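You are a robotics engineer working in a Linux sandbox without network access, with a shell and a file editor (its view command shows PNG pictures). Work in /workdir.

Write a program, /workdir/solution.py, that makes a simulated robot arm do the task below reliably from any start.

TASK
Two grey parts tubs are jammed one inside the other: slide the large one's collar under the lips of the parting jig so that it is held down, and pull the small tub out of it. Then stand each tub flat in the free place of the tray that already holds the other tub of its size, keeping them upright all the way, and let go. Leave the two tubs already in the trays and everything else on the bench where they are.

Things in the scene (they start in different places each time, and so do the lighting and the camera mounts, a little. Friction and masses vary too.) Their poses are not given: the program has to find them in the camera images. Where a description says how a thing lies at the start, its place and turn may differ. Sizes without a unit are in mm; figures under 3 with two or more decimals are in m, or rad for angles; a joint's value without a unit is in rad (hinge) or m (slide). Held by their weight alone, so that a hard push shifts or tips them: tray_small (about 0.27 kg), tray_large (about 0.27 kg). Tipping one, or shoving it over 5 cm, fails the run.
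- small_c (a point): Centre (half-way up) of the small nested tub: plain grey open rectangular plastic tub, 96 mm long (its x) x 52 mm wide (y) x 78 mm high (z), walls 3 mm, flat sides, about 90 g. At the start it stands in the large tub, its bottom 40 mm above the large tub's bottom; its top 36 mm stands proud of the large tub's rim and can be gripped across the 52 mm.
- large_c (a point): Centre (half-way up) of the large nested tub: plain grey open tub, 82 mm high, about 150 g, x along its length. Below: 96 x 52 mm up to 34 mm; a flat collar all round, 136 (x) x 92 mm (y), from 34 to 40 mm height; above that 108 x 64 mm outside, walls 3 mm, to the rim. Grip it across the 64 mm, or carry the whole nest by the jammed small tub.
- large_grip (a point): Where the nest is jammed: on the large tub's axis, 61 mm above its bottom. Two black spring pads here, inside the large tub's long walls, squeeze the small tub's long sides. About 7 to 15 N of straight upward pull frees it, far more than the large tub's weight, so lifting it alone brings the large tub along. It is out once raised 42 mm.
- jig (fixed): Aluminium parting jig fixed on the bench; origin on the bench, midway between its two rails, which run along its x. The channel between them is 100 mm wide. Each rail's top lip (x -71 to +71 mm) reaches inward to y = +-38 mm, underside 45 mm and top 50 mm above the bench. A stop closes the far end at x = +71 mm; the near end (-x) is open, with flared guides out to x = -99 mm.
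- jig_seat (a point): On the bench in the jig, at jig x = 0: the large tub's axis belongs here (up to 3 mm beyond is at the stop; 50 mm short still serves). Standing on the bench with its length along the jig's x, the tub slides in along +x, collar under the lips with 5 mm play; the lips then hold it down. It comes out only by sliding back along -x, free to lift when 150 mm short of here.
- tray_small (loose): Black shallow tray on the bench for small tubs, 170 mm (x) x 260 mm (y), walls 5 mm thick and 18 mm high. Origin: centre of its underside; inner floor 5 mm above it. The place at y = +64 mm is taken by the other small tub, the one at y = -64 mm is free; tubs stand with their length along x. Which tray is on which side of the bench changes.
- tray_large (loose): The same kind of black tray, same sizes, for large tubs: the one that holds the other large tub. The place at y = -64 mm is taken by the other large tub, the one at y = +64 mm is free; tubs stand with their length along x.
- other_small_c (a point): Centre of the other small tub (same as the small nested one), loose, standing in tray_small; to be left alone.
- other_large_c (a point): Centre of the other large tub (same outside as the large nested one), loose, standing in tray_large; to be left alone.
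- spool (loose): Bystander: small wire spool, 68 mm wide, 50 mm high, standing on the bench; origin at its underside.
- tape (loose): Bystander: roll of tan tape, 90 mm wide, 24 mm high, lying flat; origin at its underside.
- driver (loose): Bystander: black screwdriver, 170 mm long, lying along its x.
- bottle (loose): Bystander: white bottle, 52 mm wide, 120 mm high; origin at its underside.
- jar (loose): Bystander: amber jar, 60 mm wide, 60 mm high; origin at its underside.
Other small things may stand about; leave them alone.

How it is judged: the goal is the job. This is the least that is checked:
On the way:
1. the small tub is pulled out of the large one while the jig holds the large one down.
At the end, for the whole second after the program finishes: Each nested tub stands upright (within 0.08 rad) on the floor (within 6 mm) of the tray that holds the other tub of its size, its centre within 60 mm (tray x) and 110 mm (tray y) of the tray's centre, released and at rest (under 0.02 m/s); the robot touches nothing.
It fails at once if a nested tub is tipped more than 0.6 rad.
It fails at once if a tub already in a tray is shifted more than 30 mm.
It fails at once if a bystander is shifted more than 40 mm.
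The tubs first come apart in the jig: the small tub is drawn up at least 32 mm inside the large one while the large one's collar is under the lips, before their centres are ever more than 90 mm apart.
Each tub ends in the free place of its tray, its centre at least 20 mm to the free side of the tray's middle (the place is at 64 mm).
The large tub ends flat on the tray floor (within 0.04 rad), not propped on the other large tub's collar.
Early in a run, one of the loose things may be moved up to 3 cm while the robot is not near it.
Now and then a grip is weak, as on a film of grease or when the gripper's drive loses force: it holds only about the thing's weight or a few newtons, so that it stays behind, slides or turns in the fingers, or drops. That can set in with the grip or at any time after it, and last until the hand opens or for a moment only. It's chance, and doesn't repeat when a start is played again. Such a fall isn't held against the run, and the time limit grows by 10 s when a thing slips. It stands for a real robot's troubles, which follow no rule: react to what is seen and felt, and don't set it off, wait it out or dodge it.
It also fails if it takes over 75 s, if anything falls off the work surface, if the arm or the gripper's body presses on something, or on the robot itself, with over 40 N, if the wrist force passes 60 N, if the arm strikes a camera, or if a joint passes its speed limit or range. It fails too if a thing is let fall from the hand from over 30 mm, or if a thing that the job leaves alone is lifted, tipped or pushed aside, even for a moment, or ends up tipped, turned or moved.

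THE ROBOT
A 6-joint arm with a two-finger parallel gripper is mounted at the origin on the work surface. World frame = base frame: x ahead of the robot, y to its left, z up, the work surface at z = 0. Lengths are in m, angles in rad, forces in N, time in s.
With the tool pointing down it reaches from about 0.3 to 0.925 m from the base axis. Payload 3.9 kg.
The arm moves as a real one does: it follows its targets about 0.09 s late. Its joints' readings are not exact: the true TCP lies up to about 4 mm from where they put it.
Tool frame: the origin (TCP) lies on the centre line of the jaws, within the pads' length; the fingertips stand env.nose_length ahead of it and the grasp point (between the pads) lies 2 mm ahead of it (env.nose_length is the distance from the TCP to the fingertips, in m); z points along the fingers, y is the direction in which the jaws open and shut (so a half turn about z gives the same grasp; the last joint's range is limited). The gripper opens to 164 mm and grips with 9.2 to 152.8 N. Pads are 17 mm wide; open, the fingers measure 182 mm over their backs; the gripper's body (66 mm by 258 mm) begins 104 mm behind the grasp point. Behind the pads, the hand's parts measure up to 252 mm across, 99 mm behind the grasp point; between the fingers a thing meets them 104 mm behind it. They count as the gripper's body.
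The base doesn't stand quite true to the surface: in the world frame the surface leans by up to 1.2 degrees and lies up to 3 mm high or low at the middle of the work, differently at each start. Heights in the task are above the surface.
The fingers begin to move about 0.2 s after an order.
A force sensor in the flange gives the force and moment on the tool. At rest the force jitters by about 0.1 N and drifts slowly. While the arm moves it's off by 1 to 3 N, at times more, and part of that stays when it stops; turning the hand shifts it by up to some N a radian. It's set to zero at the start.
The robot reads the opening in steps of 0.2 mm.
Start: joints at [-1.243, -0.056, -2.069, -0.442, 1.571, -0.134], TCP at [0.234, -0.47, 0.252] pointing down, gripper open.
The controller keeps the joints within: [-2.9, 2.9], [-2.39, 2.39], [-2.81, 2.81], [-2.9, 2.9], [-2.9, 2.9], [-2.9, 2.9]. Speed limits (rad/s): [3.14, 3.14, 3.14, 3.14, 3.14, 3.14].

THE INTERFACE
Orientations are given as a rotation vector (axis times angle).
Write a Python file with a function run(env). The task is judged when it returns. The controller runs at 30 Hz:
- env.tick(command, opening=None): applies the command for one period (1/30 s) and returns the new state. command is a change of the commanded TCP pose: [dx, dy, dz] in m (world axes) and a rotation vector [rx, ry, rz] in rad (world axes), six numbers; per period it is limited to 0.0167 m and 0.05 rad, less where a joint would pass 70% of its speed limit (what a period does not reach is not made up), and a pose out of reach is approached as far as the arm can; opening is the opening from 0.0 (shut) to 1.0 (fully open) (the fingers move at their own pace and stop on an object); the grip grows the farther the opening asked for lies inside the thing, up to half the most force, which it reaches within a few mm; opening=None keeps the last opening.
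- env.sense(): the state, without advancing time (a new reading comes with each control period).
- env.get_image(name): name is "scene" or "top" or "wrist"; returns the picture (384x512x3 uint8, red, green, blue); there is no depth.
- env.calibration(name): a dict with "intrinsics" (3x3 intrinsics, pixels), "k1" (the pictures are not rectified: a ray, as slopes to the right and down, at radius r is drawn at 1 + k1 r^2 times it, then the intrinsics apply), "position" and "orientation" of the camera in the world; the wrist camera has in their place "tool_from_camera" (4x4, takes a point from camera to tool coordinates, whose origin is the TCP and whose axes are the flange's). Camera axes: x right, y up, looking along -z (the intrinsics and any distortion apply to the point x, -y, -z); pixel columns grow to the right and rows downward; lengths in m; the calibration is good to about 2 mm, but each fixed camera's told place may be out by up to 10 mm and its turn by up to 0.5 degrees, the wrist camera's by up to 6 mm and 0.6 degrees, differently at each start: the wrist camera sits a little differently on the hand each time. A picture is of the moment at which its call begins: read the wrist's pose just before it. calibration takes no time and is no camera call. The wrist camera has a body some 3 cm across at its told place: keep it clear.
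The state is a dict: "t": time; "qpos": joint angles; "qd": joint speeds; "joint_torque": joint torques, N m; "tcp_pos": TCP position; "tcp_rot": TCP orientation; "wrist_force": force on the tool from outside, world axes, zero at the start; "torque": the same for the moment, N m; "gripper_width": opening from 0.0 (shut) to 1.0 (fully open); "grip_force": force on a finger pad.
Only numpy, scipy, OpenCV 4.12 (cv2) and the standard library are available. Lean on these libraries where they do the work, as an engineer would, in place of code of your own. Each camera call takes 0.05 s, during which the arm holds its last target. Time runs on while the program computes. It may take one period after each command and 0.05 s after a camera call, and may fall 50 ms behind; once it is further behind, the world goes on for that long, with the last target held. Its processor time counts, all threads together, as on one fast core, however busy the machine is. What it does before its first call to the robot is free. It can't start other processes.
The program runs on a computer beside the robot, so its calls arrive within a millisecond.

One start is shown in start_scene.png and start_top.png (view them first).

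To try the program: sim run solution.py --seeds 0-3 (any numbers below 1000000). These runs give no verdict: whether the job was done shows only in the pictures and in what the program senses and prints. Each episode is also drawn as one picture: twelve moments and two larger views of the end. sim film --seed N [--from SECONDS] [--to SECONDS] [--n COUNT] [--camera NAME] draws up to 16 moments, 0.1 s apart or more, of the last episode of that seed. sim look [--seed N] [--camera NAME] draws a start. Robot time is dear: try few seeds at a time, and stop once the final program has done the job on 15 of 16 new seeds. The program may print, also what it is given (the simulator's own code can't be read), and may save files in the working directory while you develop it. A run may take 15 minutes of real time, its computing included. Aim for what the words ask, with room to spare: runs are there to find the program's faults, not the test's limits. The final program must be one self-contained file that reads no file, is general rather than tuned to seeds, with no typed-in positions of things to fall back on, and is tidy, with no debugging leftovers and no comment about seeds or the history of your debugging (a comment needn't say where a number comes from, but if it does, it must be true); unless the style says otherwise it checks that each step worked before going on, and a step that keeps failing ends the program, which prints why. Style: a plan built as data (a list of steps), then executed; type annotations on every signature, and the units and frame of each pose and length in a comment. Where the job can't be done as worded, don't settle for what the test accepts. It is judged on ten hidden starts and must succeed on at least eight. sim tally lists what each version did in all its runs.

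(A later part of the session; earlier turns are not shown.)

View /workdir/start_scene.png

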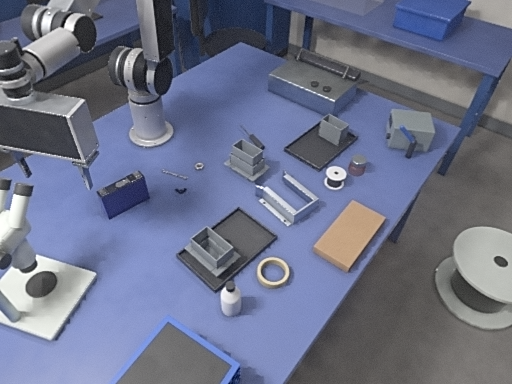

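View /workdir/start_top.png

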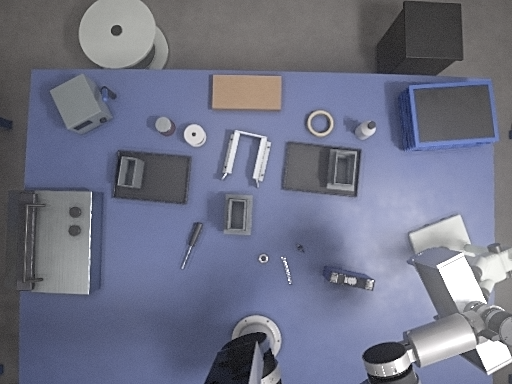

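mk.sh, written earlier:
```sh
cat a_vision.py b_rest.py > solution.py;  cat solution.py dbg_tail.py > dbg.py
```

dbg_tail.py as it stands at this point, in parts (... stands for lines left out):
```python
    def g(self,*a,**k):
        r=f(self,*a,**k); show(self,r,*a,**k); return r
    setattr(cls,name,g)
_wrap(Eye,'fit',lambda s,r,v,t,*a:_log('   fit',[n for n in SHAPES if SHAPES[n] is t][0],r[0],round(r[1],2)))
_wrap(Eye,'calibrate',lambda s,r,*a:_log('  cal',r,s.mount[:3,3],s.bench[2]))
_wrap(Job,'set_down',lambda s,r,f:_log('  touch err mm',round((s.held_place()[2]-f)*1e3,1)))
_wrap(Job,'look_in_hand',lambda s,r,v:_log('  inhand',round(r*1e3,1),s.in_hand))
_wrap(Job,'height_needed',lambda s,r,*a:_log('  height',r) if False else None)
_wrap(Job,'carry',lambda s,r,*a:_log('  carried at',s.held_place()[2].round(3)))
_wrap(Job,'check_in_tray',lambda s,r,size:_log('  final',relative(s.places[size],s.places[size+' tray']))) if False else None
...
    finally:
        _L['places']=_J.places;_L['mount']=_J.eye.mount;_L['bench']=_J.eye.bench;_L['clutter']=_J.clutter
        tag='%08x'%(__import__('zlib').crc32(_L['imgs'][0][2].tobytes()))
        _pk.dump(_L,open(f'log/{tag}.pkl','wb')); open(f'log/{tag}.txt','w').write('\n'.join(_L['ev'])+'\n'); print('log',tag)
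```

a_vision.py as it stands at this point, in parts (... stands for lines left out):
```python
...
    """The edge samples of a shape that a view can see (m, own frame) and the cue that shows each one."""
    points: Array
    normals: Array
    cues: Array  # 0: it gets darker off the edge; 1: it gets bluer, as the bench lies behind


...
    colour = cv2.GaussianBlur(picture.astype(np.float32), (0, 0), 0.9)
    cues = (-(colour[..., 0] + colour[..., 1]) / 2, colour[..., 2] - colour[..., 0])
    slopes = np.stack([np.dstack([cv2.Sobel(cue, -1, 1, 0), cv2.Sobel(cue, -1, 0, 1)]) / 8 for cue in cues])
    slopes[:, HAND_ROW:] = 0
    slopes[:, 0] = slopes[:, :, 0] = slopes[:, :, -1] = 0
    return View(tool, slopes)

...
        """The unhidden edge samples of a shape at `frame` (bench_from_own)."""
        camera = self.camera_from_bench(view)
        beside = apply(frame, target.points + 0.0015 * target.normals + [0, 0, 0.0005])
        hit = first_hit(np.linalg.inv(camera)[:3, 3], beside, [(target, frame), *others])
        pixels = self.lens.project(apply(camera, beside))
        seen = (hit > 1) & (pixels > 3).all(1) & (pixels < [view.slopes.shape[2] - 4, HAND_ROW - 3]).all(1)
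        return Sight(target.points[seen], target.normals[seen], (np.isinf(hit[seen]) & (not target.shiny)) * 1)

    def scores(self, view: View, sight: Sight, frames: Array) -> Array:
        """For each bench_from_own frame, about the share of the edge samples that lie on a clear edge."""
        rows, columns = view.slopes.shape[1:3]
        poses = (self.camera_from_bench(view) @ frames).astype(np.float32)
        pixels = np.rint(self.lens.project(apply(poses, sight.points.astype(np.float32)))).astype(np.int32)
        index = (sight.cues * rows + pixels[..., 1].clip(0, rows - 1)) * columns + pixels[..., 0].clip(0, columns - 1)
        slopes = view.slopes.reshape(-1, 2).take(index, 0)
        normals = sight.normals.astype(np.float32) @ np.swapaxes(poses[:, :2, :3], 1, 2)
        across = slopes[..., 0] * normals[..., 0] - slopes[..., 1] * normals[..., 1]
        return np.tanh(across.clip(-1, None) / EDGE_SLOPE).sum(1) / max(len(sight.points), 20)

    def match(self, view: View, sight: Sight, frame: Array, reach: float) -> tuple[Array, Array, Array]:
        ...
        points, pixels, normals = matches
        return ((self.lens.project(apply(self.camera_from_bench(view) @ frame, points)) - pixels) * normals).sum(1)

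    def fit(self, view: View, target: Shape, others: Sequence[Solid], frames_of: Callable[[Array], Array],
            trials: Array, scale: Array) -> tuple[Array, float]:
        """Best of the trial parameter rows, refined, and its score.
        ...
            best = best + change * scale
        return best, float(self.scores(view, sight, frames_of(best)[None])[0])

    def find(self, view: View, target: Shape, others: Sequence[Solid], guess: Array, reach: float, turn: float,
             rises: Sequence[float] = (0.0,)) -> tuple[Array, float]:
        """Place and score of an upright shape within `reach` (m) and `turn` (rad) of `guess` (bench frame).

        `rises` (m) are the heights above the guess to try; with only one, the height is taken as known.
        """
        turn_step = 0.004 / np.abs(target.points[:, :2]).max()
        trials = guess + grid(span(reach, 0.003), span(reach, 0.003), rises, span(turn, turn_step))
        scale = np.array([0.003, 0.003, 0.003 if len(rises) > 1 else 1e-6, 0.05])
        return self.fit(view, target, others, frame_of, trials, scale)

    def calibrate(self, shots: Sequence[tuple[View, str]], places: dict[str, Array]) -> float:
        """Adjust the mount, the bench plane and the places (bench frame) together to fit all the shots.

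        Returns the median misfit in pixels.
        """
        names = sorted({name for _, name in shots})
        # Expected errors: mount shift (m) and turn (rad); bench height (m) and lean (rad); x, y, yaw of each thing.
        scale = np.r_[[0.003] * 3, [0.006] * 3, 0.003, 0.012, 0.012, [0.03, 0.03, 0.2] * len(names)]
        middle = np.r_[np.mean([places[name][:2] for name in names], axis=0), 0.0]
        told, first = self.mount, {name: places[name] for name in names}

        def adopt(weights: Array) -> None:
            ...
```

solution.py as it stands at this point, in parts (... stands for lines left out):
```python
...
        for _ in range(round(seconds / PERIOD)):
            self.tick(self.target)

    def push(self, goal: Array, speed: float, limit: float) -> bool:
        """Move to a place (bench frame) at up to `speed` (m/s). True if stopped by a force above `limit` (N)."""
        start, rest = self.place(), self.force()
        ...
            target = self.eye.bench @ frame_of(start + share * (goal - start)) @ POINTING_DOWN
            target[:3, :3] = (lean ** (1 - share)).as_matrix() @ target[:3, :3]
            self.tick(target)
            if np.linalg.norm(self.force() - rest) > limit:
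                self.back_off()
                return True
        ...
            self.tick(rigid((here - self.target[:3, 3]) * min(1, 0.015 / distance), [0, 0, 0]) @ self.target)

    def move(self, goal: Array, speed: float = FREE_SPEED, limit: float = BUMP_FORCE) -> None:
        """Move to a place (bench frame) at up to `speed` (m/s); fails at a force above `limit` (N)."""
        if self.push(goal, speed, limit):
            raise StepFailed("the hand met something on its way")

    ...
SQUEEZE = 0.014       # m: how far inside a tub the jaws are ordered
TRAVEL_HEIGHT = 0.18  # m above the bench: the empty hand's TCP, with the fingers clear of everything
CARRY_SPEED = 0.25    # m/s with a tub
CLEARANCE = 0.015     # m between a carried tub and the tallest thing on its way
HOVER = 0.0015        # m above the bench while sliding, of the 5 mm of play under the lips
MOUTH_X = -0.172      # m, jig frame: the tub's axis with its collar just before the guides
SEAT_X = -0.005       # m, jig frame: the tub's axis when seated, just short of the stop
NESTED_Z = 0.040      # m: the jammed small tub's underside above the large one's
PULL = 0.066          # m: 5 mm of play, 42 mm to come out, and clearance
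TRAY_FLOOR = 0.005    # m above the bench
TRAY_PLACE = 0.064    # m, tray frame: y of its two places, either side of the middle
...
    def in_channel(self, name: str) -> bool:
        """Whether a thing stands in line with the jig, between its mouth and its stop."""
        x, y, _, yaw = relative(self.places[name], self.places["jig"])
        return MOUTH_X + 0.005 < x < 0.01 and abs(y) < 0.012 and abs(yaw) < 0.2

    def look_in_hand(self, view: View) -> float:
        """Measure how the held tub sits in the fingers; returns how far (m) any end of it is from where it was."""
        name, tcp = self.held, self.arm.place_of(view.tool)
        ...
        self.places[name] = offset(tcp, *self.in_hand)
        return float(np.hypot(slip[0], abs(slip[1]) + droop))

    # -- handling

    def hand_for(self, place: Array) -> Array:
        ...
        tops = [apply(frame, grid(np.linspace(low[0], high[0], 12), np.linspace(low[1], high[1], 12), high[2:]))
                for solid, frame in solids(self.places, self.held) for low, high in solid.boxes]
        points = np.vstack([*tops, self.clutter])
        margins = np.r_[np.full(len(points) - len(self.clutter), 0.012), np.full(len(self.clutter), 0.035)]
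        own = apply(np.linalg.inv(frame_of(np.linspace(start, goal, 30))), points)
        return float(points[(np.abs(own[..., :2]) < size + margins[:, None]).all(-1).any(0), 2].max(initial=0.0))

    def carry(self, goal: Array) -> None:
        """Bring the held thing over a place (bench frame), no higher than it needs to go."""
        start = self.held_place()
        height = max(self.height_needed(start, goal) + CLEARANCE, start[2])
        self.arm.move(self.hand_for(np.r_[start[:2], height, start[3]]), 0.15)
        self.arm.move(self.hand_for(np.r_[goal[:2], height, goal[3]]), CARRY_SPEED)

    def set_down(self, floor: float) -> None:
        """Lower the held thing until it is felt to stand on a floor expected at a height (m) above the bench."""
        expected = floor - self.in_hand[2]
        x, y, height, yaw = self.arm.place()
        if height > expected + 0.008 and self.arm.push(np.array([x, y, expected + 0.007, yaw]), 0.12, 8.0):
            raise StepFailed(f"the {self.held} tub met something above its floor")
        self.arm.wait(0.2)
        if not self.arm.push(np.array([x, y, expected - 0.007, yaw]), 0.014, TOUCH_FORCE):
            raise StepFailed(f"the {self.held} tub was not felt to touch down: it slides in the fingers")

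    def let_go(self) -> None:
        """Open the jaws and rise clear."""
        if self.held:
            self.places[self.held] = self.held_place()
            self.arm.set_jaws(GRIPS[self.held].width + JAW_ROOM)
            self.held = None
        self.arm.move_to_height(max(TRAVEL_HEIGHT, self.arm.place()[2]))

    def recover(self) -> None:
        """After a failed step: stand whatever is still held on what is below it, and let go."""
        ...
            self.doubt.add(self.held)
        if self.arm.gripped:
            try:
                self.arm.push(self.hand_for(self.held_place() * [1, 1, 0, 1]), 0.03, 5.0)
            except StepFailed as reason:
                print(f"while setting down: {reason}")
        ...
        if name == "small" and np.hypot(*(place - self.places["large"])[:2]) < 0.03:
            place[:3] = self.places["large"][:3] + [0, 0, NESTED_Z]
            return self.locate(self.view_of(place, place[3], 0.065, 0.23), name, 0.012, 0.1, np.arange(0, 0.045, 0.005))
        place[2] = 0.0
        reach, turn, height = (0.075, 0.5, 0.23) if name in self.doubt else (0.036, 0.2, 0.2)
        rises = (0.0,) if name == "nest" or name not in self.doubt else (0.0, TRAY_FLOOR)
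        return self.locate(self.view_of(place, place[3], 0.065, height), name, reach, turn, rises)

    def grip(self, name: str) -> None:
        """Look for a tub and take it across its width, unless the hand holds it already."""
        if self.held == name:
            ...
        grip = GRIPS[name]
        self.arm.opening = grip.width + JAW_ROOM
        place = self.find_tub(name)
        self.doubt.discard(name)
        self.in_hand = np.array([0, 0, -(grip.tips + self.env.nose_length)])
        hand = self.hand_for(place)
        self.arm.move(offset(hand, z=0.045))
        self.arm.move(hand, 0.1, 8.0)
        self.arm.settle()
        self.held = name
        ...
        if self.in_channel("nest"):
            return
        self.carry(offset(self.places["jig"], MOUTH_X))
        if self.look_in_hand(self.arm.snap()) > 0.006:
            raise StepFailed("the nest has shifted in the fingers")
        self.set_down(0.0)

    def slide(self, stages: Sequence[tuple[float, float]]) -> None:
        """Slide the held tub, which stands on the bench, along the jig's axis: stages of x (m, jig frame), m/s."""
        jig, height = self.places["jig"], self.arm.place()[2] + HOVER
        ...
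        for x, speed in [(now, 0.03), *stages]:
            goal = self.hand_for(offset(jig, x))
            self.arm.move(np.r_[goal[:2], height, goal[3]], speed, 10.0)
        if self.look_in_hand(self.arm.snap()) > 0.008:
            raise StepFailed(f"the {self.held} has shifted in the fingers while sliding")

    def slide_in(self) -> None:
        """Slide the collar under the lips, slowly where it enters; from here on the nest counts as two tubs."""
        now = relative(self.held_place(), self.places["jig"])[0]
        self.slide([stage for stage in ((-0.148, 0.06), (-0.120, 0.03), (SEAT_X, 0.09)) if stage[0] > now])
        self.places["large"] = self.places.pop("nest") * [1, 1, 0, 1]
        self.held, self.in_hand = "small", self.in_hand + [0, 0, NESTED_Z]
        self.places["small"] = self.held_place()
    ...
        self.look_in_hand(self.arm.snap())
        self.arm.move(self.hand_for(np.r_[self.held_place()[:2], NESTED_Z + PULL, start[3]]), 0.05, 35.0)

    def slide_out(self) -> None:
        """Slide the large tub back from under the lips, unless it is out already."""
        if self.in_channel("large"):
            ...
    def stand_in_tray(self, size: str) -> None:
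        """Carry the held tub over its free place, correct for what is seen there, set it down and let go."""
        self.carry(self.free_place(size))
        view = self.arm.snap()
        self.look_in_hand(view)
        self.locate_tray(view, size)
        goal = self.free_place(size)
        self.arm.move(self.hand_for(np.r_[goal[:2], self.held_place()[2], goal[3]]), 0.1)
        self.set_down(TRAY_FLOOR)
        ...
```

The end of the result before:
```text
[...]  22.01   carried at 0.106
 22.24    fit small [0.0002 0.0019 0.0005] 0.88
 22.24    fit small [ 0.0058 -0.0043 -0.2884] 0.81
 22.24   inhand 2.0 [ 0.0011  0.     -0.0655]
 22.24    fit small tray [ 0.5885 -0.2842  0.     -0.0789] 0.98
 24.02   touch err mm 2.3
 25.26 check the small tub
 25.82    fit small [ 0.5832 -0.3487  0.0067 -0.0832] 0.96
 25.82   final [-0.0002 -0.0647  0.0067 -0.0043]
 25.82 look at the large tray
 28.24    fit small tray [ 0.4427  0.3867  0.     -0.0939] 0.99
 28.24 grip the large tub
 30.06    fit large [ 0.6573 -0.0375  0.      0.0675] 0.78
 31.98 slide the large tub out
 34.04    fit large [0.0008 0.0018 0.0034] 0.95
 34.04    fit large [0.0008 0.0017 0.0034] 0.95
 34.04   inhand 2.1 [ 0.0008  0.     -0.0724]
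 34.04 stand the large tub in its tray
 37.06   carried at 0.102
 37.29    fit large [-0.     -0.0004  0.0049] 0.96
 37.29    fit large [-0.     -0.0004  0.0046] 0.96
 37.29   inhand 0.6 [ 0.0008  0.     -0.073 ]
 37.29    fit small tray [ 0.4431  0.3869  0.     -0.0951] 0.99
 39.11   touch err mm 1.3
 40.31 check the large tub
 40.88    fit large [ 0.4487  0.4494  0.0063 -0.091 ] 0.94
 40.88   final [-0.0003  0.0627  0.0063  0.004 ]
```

```bash
cd /workdir; cat > sh.py <<'E'
import pickle,sys,cv2,numpy as np
def imgs(tag,t0=0,t1=99,out='m.png',Z=2.4):
    L=pickle.load(open(f'log/{tag}.pkl','rb'));I=[]
    for n,s,im in L['imgs']:
        if n=='wrist' and t0<=s['t']<=t1:
            a=cv2.resize(im[80:240,176:336,::-1],None,fx=Z,fy=Z,interpolation=cv2.INTER_CUBIC);cv2.putText(a,f"{s['t']:.1f}",(5,20),0,.7,(0,0,255),2);I.append(a)
    while len(I)%4:I.append(I[0]*0)
    cv2.imwrite(out,np.vstack([np.hstack(I[i:i+4]) for i in range(0,len(I),4)]))
def plot(tags,out='m2.png',t0=10,t1=65):
    R=[]
    for tag in tags:
        T=pickle.load(open(f'log/{tag}.pkl','rb'))['ticks'];T=np.array(T);im=np.full((420,1800,3),255,'u1')
        X=(T[:,0]-t0)/(t1-t0)*1800
        for t in range(int(t0),int(t1)+1):
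            x=int((t-t0)/(t1-t0)*1800);cv2.line(im,(x,0),(x,420),(230,230,230));cv2.putText(im,str(t),(x,415),0,.35,(0,0,0))
        for f in range(-20,21,5): cv2.line(im,(0,280-f*6),(1800,280-f*6),(225,225,225))
        for y,c in((280-T[:,4]*6,(0,0,255)),(280-T[:,5]*6,(0,170,0)),(280-T[:,6]*6,(255,0,0)),(200-T[:,3]*800,(0,0,0)),(200-T[:,7]*1500,(0,160,255)),(200-T[:,8]*2,(200,0,200))):
            cv2.polylines(im,[np.c_[X,y].astype('i4')],False,c,1,cv2.LINE_AA)
        cv2.putText(im,tag,(5,15),0,.5,(0,0,0));R.append(im)
    cv2.imwrite(out,np.vstack(R))
E
python3 -c "
from sh import *
imgs('02b975f2',13,58);plot(['02b975f2','781ac5e8'])"
```

View /workdir/m.png

View /workdir/m2.png

View /workdir/pics/film_7_12.png

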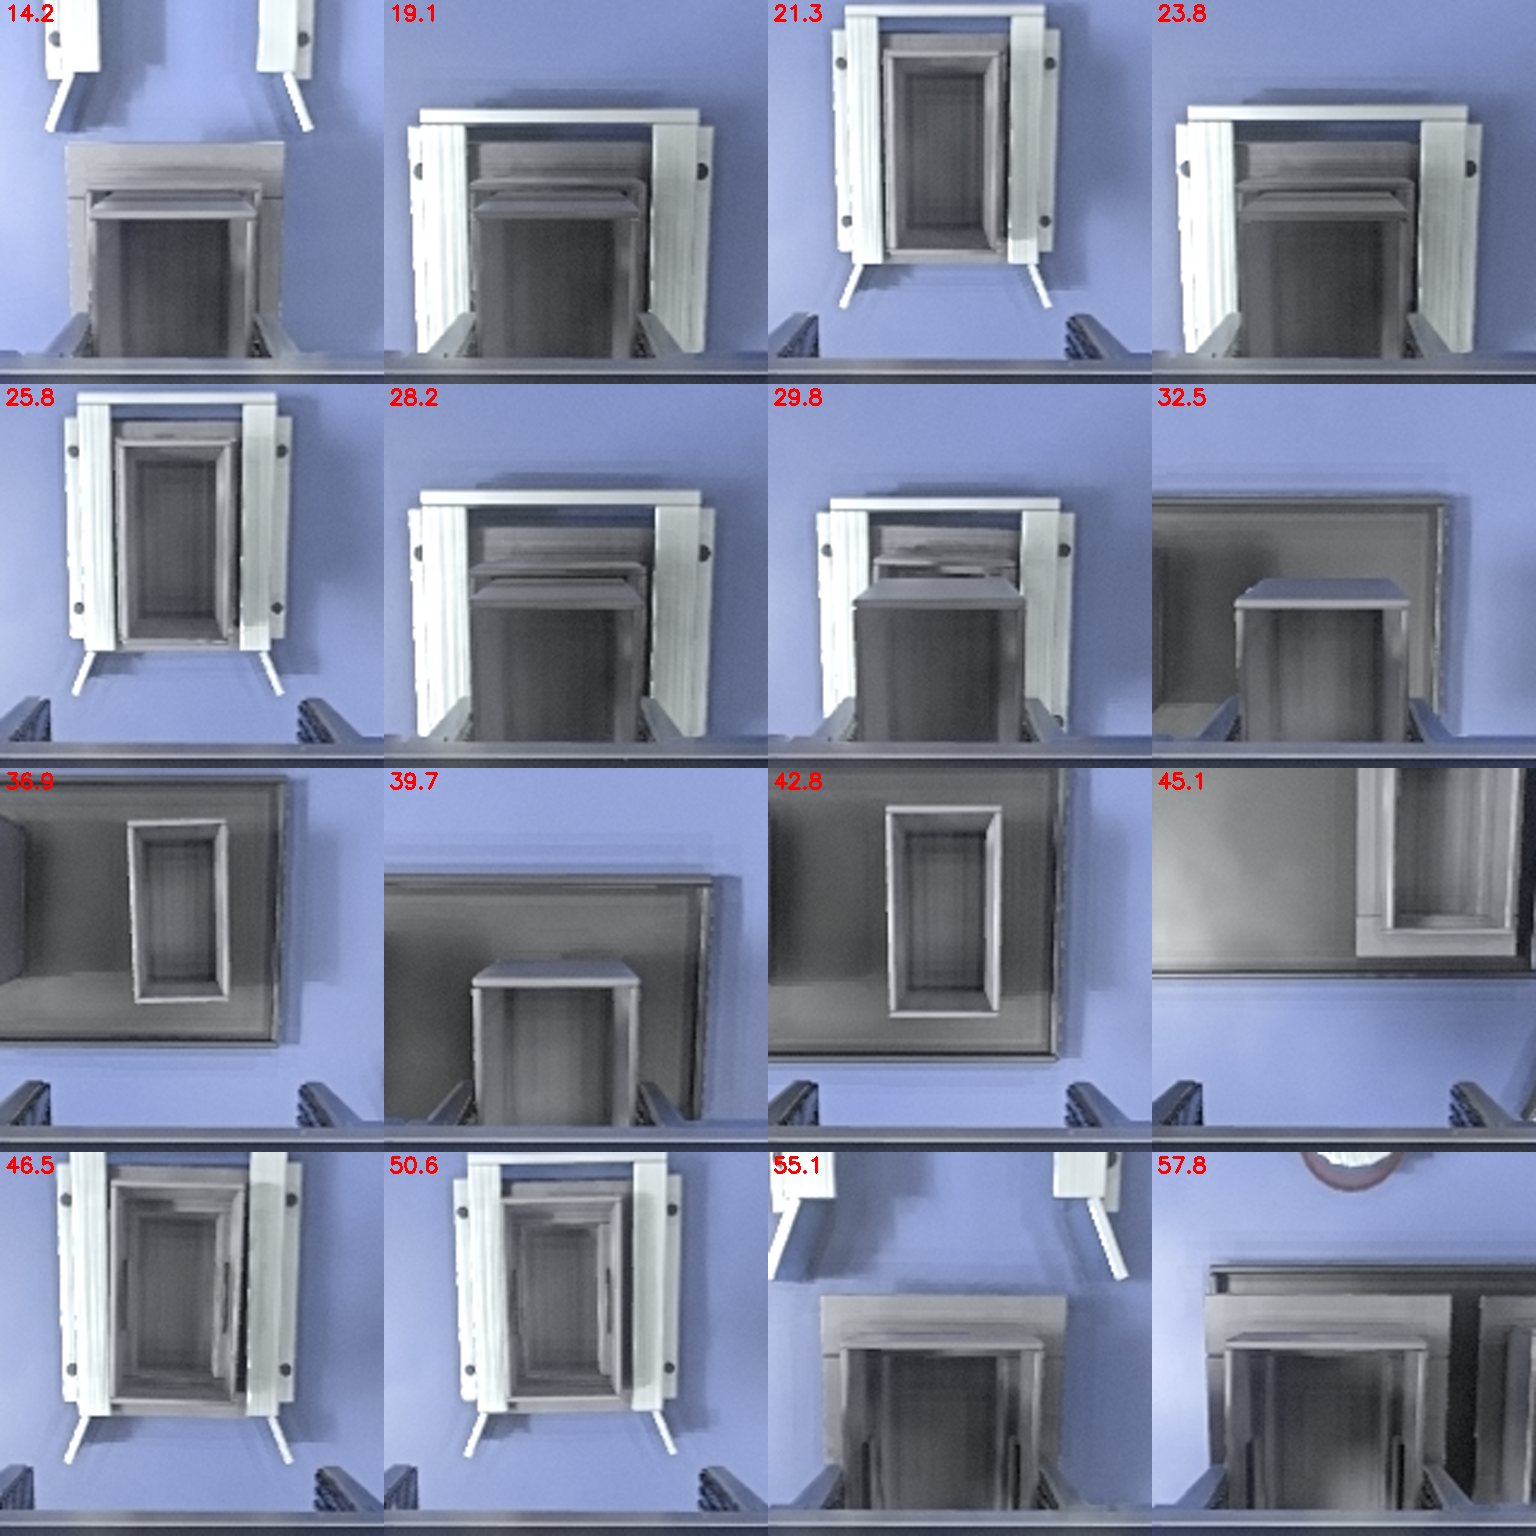

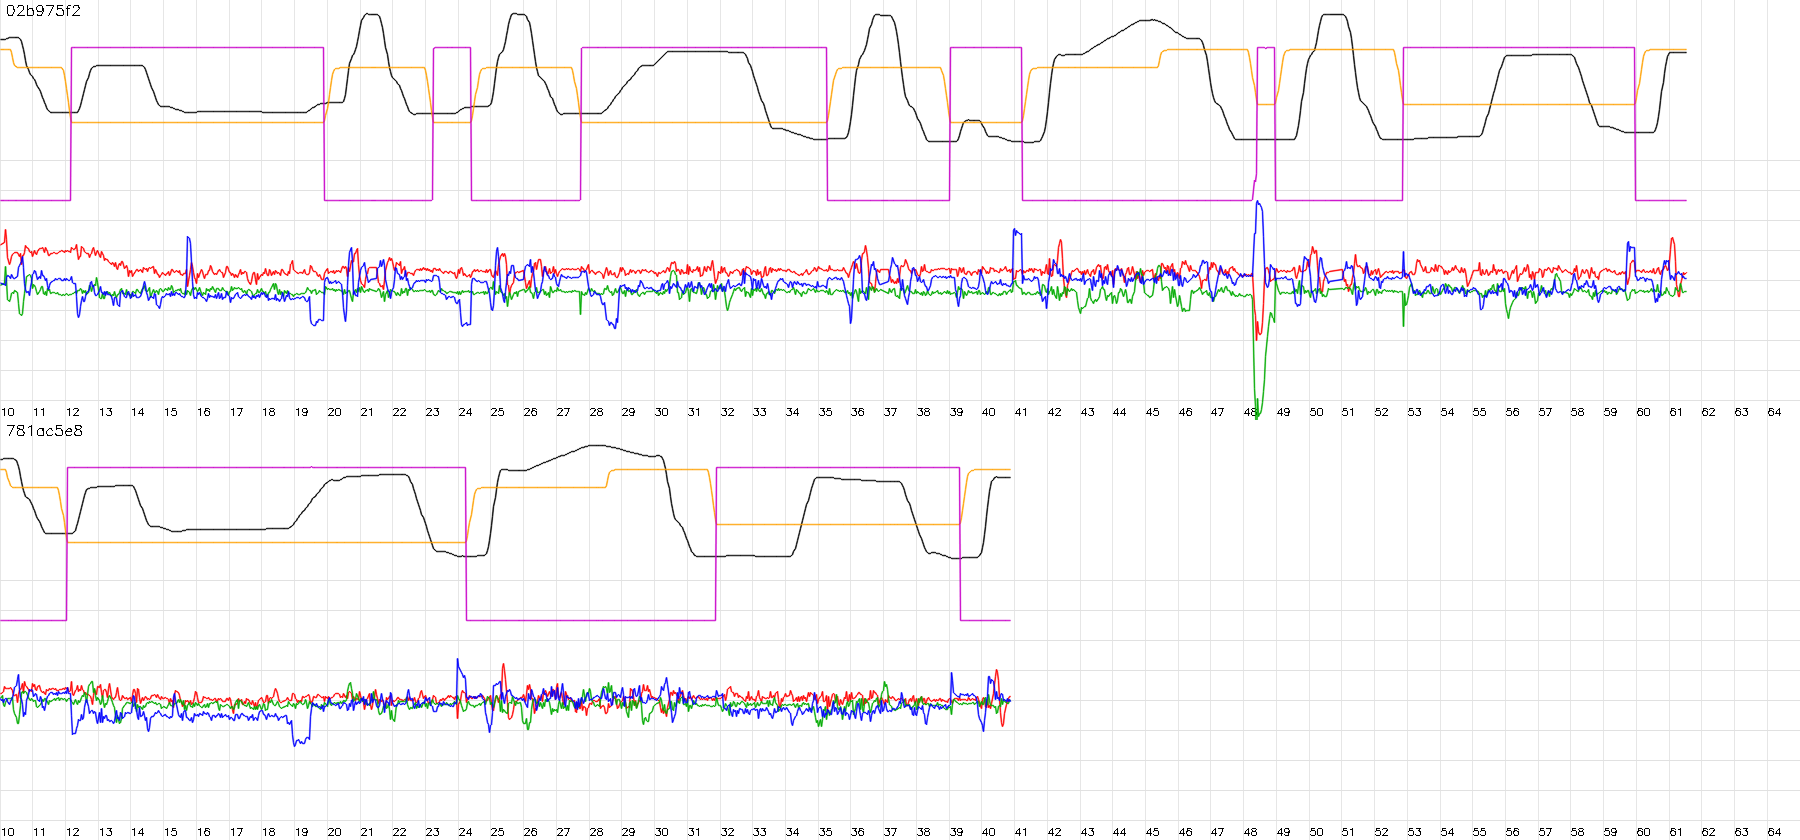

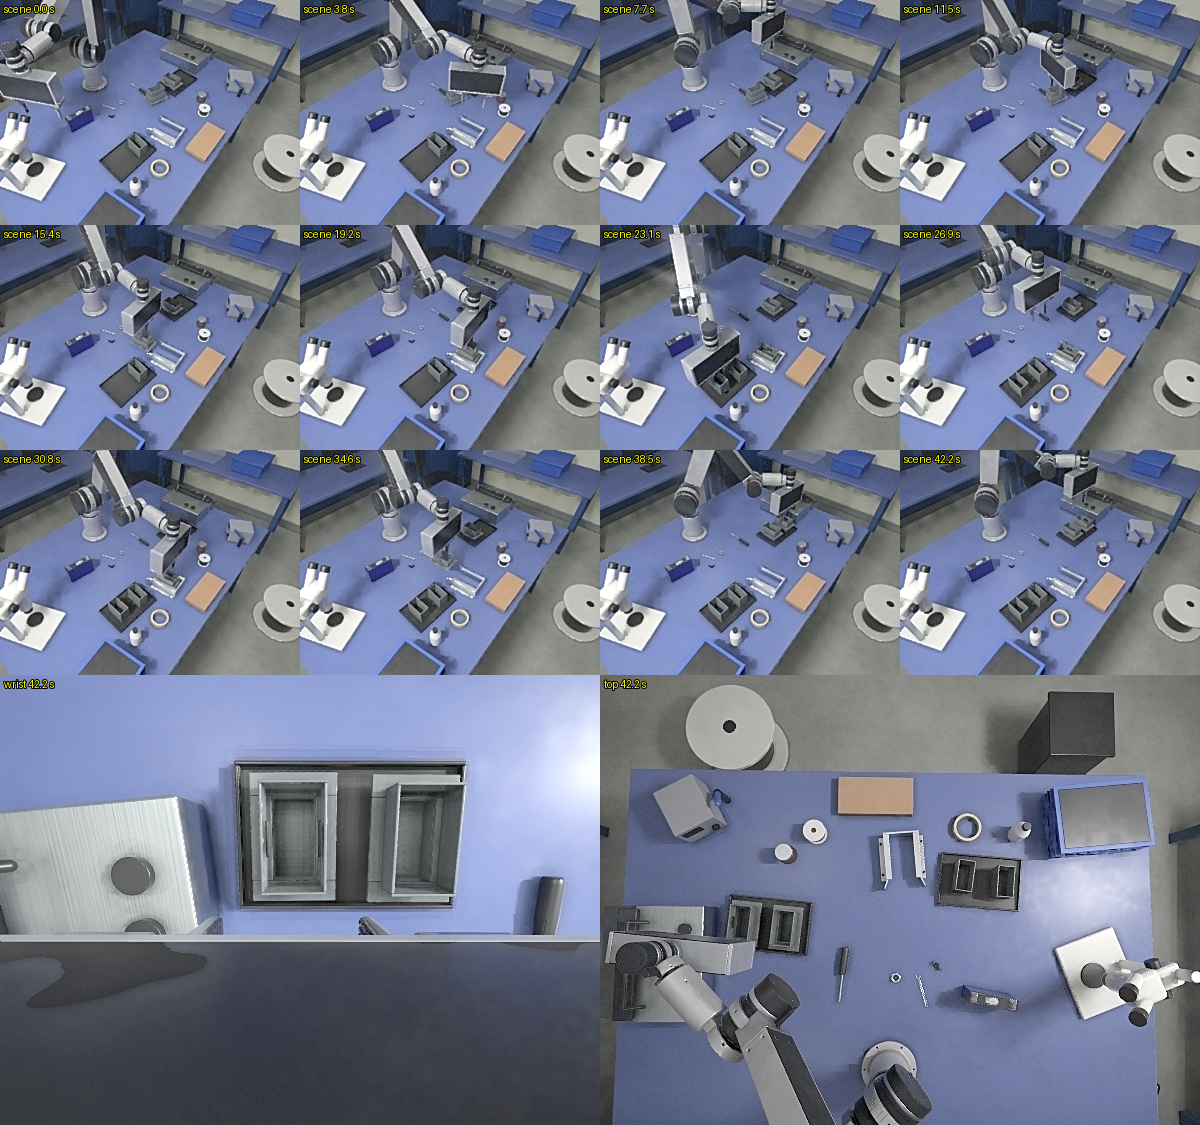

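```bash
cd /workdir; python3 - <<'E'
def sub(s,a,b):
    assert s.count(a)==1,a
    return s.replace(a,b)
def cut(s,a,b,new):
    i=s.index(a);j=s.index(b,i);return s[:i]+new+s[j:]
s=open('a_vision.py').read()
s=sub(s,"    slopes[:, HAND_ROW:] = 0\n","    slopes[0] *= np.maximum(1, 150 / (20 - cv2.GaussianBlur(cues[0], (0, 0), 5)))[..., None]  # lift the shadows\n    slopes[:, HAND_ROW:] = 0\n")
s=cut(s,"        hit = first_hit(np.linalg.inv(camera)","    def scores",'''        eye, everything = np.linalg.inv(camera)[:3, 3], [(target, frame), *others]
        dull = first_hit(eye, beside, [solid for solid in everything if not solid[0].shiny])
        shiny = first_hit(eye, beside, [solid for solid in everything if solid[0].shiny])
        hit = np.minimum(dull, shiny)
        pixels = self.lens.project(apply(camera, beside))
        seen = (hit > 1) & (pixels > 3).all(1) & (pixels < [view.slopes.shape[2] - 4, HAND_ROW - 3]).all(1)
        if target.shiny:
            return Sight(target.points[seen], target.normals[seen], np.zeros(seen.sum(), int))
        normals = np.where((shiny < dull)[:, None], -target.normals, target.normals)
        return Sight(target.points[seen], normals[seen], np.isinf(hit[seen]) * 1)

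''')
s=sub(s,"    cues: Array  # 0: it gets darker off the edge; 1: it gets bluer, as the bench lies behind","    cues: Array  # 0: it gets darker along the normal; 1: it gets bluer, as the bench lies behind")
s=cut(s,"    def fit(self","    def calibrate",'''    def find(self, view: View, target: Shape, others: Sequence[Solid], guess: Array, reach: float, turn: float,
             rises: Sequence[float] = (0.0,)) -> tuple[Array, float]:
        """Place and score of an upright shape within `reach` (m) and `turn` (rad) of `guess` (bench frame).

        `rises` (m) are the heights above the guess to try; with only one, the height is taken as known.
        """
        turn_step = 0.004 / np.abs(target.points[:, :2]).max()
        trials = guess + grid(span(reach, 0.003), span(reach, 0.003), rises, span(turn, turn_step))
        best = trials[self.scores(view, self.sight(view, target, frame_of(guess), others), trials).argmax()]
        scale = np.array([0.003, 0.003, 0.003 if len(rises) > 1 else 0.0, 0.05])  # m, rad: expected corrections
        for pixels in (3.0, 2.0):
            sight = self.sight(view, target, frame_of(best), others)
            if len(sight.points) < 12:
                return best, 0.0
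            matches = self.match(view, sight, frame_of(best), pixels)
            best = best + scale * least_squares(
                lambda weights: np.r_[self.misfit(view, matches, frame_of(best + weights * scale)), weights / 2],
                np.zeros(4), loss="soft_l1", f_scale=0.4, max_nfev=8).x
        return best, float(self.scores(view, sight, best[None])[0])

''')
s=cut(s,"    def scores(self","        pixels = np.rint",'''    def scores(self, view: View, sight: Sight, places: Array) -> Array:
        """For each place (bench frame) of a shape, about the share of its edge samples that lie on a clear edge."""
        if len(places) > 2000:
            return np.concatenate([self.scores(view, sight, part) for part in np.array_split(places, 8)])
        rows, columns = view.slopes.shape[1:3]
        poses = (self.camera_from_bench(view) @ frame_of(places)).astype(np.float32)
''')
s=sub(s,"/ max(len(sight.points), 20)","/ max(len(sight.points), 6)")
open('a_vision.py','w').write(s)

s=open('b_rest.py').read()
s=cut(s,"    def push(self","        lean =",'''    def push(self, goal: Array, speed: float, stop: Callable[[Array], bool]) -> bool:
        """Move to a place (bench frame) at up to `speed` (m/s). True if `stop` said so of the wrist force (N)."""
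        start = self.place()
''')
s=sub(s,"if np.linalg.norm(self.force() - rest) > limit:","if stop(self.force()):")
s=sub(s,'''fails at a force above `limit` (N)."""
        if self.push(goal, speed, limit):''','''fails if the force changes by `limit` (N)."""
        rest = self.force()
        if self.push(goal, speed, lambda force: np.linalg.norm(force - rest) > limit):''')
s=cut(s,"    def look_in_hand","    # -- handling",'''    def check_in_hand(self) -> None:
        """See that the held tub's front rim and collar are still where they were gripped."""
        view, place, target = self.arm.snap(), self.held_place(), SHAPES[self.held]
        sight = self.eye.sight(view, target, frame_of(place), solids(self.places, self.held))
        trials = np.array([offset(place, x) for x in span(0.005, 0.001)])
        for x in (target.points[0, 0], target.points[:, 0].max()):
            front = np.isclose(sight.points[:, 0], x) & (sight.normals[:, 0] != 0)
            score = self.eye.scores(view, Sight(sight.points[front], sight.normals[front], sight.cues[front]), trials)
            if score.max() < 0.45:
                raise StepFailed(f"the {self.held} has shifted in the fingers")

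''')
s=cut(s,"    def carry(self","    def let_go",'''    def carry(self, goal: Array) -> None:
        """Bring the held thing over a place (bench frame), no higher than it needs to go."""
        start = self.held_place()
        height = max(self.height_needed(start, goal) + CLEARANCE, start[2] + 0.0, LEAST_LIFT)
        self.arm.move(self.hand_for(np.r_[start[:2], height, start[3]]), 0.15)
        self.arm.wait(0.15)
        self.arm.move(self.hand_for(np.r_[goal[:2], height, goal[3]]), CARRY_SPEED)

    def set_down(self, floor: float) -> float:
        """Lower the held thing, until it is felt to stand, onto a floor at a height (m) above the bench.

        Returns how much higher (m) than expected the hand stopped, which tells of a slip in the fingers.
        """
        expected = floor - self.in_hand[2]
        if self.arm.place()[2] > expected + LONGEST_SLIP:
            self.arm.move_to_height(expected + LONGEST_SLIP, 0.15, 8.0)
        self.arm.wait(0.2)
        rest = self.arm.force()[2]
        for above, speed in ((0.005, 0.04), (-0.006, 0.014)):
            goal = self.arm.place()
            goal[2] = min(goal[2], expected + above)
            self.arm.push(goal, speed, lambda force: force[2] - rest > TOUCH_FORCE)
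        return float(self.arm.place()[2] - expected)

''')
s=sub(s,"start[2] + 0.0,","start[2],")
s=sub(s,"self.arm.push(self.hand_for(self.held_place() * [1, 1, 0, 1]), 0.03, 5.0)","self.set_down(0.0)")
s=sub(s,'''        if self.arm.place()[2] > expected + LONGEST_SLIP:
            self.arm.move_to_height(expected + LONGEST_SLIP, 0.15, 8.0)
''','''        here = self.held_place()
        free = max(floor, self.height_needed(here, here, 0.0)) + LONGEST_SLIP
        if here[2] > free + 0.005:
            self.arm.move_to_height(free - self.in_hand[2], 0.15, 8.0)
''') if False else s
s=sub(s,"np.full(len(points) - len(self.clutter), 0.012)","np.full(len(points) - len(self.clutter), 0.010)")
s=cut(s,"        place[2] = 0.0\n","    def grip(",'''        place[2] = 0.0
        reach, turn, height = (0.075, 0.5, 0.23) if name in self.doubt else (0.036, 0.2, 0.2)
        rises = (0.0,) if name == "nest" or name not in self.doubt else (0.0, TRAY_FLOOR)
        return self.locate(self.view_of(place, place[3], 0.065, height), name, reach, turn, rises)

''')
s=sub(s,'''        self.doubt.discard(name)
        self.in_hand''','''        self.doubt.discard(name)
        if self.in_channel(name):  # grip on the jig's axis, so that the jaws cannot force the tub against a rail
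            x, _, z, _ = relative(place, self.places["jig"])
            place = offset(self.places["jig"], x, 0, z)
        self.in_hand''')
s=sub(s,"return MOUTH_X + 0.005 < x","return GUIDES_X < x")
s=cut(s,"        if self.look_in_hand(self.arm.snap()) > 0.006","    def slide(",'''        self.check_in_hand()
        if abs(self.set_down(0.0)) > 0.004:
            raise StepFailed("the nest has slid in the fingers")

''')
s=cut(s,"        if self.look_in_hand(self.arm.snap()) > 0.008","    def slide_in",'''        self.check_in_hand()

''')
s=sub(s,'''        self.slide([stage for stage in ((-0.148, 0.06), (-0.120, 0.03), (SEAT_X, 0.09)) if stage[0] > now])
''','''        if now < SEAT_X - 0.01:
            self.slide([stage for stage in ((-0.148, 0.07), (-0.120, 0.035), (SEAT_X, 0.1)) if stage[0] > now])
''')
s=cut(s,"        self.look_in_hand(self.arm.snap())\n","    def slide_out",'''
''')
s=sub(s,'''        view = self.arm.snap()
        self.look_in_hand(view)
        self.locate_tray(view, size)
''','''        self.places[size] = self.held_place()
        self.locate_tray(self.arm.snap(), size)
''')
s=cut(s,"CLEARANCE =","SEAT_X",'''LONGEST_SLIP = 0.026  # m: how far a tub can slide down in the fingers and still be held
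CLEARANCE = 0.028     # m between a carried tub and the tallest thing on its way
LEAST_LIFT = 0.035    # m: a tub that stays behind is out of the fingers before they move sideways
HOVER = 0.002         # m above the bench while sliding, of the 5 mm of play under the lips
MOUTH_X = -0.180      # m, jig frame: the tub's axis with its collar just clear of the guides
GUIDES_X = -0.165     # m, jig frame: the tub's axis as its collar comes between the guides
''')
s=sub(s,"PULL = 0.066          # m: 5 mm of play, 42 mm to come out, and clearance","PULL = 0.075          # m: 5 mm of play, 42 mm to come out, and the clearance")
open('b_rest.py','w').write(s)

s=open('dbg_tail.py').read()
s=sub(s,"_wrap(Eye,'fit',lambda s,r,v,t,*a:_log('   fit',[n for n in SHAPES if SHAPES[n] is t][0],r[0],round(r[1],2)))","_wrap(Eye,'find',lambda s,r,v,t,*a:_E.t>_T0[0] and _log('   fit',[n for n in SHAPES if SHAPES[n] is t][0],r[0],round(r[1],2)))\n_T0=[99]\n_wrap(Job,'survey',lambda s,r:0)\n_wrap(Eye,'scores',lambda s,r,v,si,p:len(p)==11 and _log('  front',len(si.points),r.max().round(2),r.argmax()-5))")
s=sub(s,"_log('  cal',r,s.mount[:3,3],s.bench[2]))","(_T0.__setitem__(0,0),_log('  cal',r,s.mount[:3,3],s.bench[2])))")
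s=sub(s,"_wrap(Job,'look_in_hand',lambda s,r,v:_log('  inhand',round(r*1e3,1),s.in_hand))\n","")
open('dbg_tail.py','w').write(s)
E
sh mk.sh; cat > t4.py <<'E'
from solution import *
import pickle
np.set_printoptions(precision=4,suppress=True,linewidth=200)
for tag,items in (('02b975f2',((14.2,'nest',.106),(19.1,'nest',.106),(23.7,'nest',.106),(28.2,'nest',.106),(55.1,'large',.074),(46.5,'large',0),(50.6,'large',0),(21.3,'nest',0))),('781ac5e8',((13.9,'nest',.106),(18.6,'nest',.106),(34,'large',.074),(30,'large',0)))):
    L=pickle.load(open(f'log/{tag}.pkl','rb'));c=L['cal_wrist'];eye=Eye(Lens(c['intrinsics'],c['k1']),L['mount'],L['bench']);jig=L['places']['jig'];oth=[(JIG,frame_of(jig))]
    for t,name,h in items:
        n,s,im=min(L['imgs'],key=lambda a:abs(a[1]['t']-t));v=make_view(im,rigid(s['tcp_pos'],s['tcp_rot']));T=SHAPES[name]
        if not h:
            p,sc=eye.find(v,T,oth,jig,.036,.2);print(t,name,relative(p,jig),sc);continue
        f=np.linalg.inv(eye.bench)@v.tool;p=np.r_[f[:3,3]-[0,0,h],np.arctan2(f[1,0],f[0,0])]
        si=eye.sight(v,T,frame_of(p),oth)
        for x in (T.points[0,0],T.points[:,0].max()):
            m=np.isclose(si.points[:,0],x)&(si.normals[:,0]!=0)
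            print(t,name,x,m.sum(),(eye.scores(v,Sight(si.points[m],si.normals[m],si.cues[m]),np.array([offset(p,d) for d in span(.03,.002)]))*10).round().astype(int))
E
python3 t4.py
```

```text
14.2 nest 0.045 8 [ 0 -2 -1 -2 -1  0  0 -1  1 -1 -2 -2 -1 -1 10 10 -2 -2  1 10 -2  2 -1  9  3 -2 -2  2  1  1  2]
14.2 nest 0.068 12 [ 3  3  1 -1 -2 -2 -1  0  0  0  0  0  1  4  9 10  7  2  0  0  0  0  0  0  0  0  0 -1 -1 -1 -1]
19.1 nest 0.045 8 [ 0 -1 -1 -1 -1 -1  1  0  0 -1 -2 -2 -1  1  9 10  8 -2  1 -1 10 -2 -2  9  4  1 -2 -2  6 10  1]
19.1 nest 0.068 10 [ 3  3  0 -2 -2 -1  0  0  0  0  0  0  0  1  4  5  4  2 -2 -2 -1  8  9  8  6  5  4  3  2  1  1]
23.7 nest 0.045 8 [-1 -1 -1 -1  0  0  0  0  0 -2 -2  1 -2  3  8  9 10 -2 -2 -1 10 -1 -1  9  6 -1 -2 -2  5 10 10]
23.7 nest 0.068 10 [ 0  0  0  0  0  0  0  0  0  0  0  0  0  2  5  6  5  4  0 -2 -2  3  9  9  7  6  5  3  2  1  1]
28.2 nest 0.045 8 [-1 -1 -1  0  0 -1  1 -1 -1 -2 -1  0 -1  7 10  5  2 -2 -2  9  9 -1 -2  9  0  1 -2 -2  6 10 10]
28.2 nest 0.068 10 [ 1 -1 -2 -1  0  1  1  0  0  0  0  0  0  2  5  5  4  1 -2 -2 -2  4  9  9  7  5  5  3  2  1  1]
55.1 large 0.051 10 [ 1 -1 -1  0 -1  0  0 -1  1  1  1  0 -2  2  7 10 -1 -2  4  9  8 -1 -1 -2  0  6  2  1  4  0  2]
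55.1 large 0.068 12 [ 0  0  0  0  0  1  2  1 -2 -1  0  0  1  3  8 10  8  3  1  0  0  0  0  0  0  0  0  0  0  0  0]
46.5 large [-0.0055  0.0017  0.     -0.0279] 0.7993078827857971
50.6 large [-0.0055  0.0045  0.      0.0096] 0.9452698230743408
21.3 nest [-0.0048  0.0015  0.     -0.0012] 0.8215355277061462
13.9 nest 0.045 8 [ 1  3  1  1 -1  3 -1  2 -1  0 -1 -1 -1 -2 -2  8 10 -2 -2  7 10 -2  9  2  8 -1 -2 -2 -1 -1  0]
13.9 nest 0.068 12 [ 1  1  0 -1 -1  0  0  0  0  0  0  0  0  2  8 10  9  4  0 -1 -1 -1  0  0  0 -1 -1 -1 -1 -1 -1]
18.6 nest 0.045 8 [ 0  2  1  1  1  4  0  1 -1  0  0  1 -1 -2  0  9 10 -2 -2  8 10 -2  9  4  9 -1 -2 -2 -2  0 10]
18.6 nest 0.068 10 [ 2  2  0 -1 -1  0  0  0  0  0  0  0  0  1  4  7  7  4  0 -2 -2 -2  8 10 10  7  2  1  1  1  1]
34 large 0.051 10 [ 4  3  0  0  2  1  2 -1 -1  0  1 -1 -2  1  5 10  1 -2  9  4  9  0  1 -2 -2  3  1 -1  4  2  0]
34 large 0.068 12 [ 0  0  0  0  1  1  2  1 -1 -1  0  0  0  1  8 10 10  7  0 -1 -1  0  0  0  0  0  0  0  0  0  0]
30 large [-0.0067 -0.0024  0.     -0.0138] 0.8170945048332214
```

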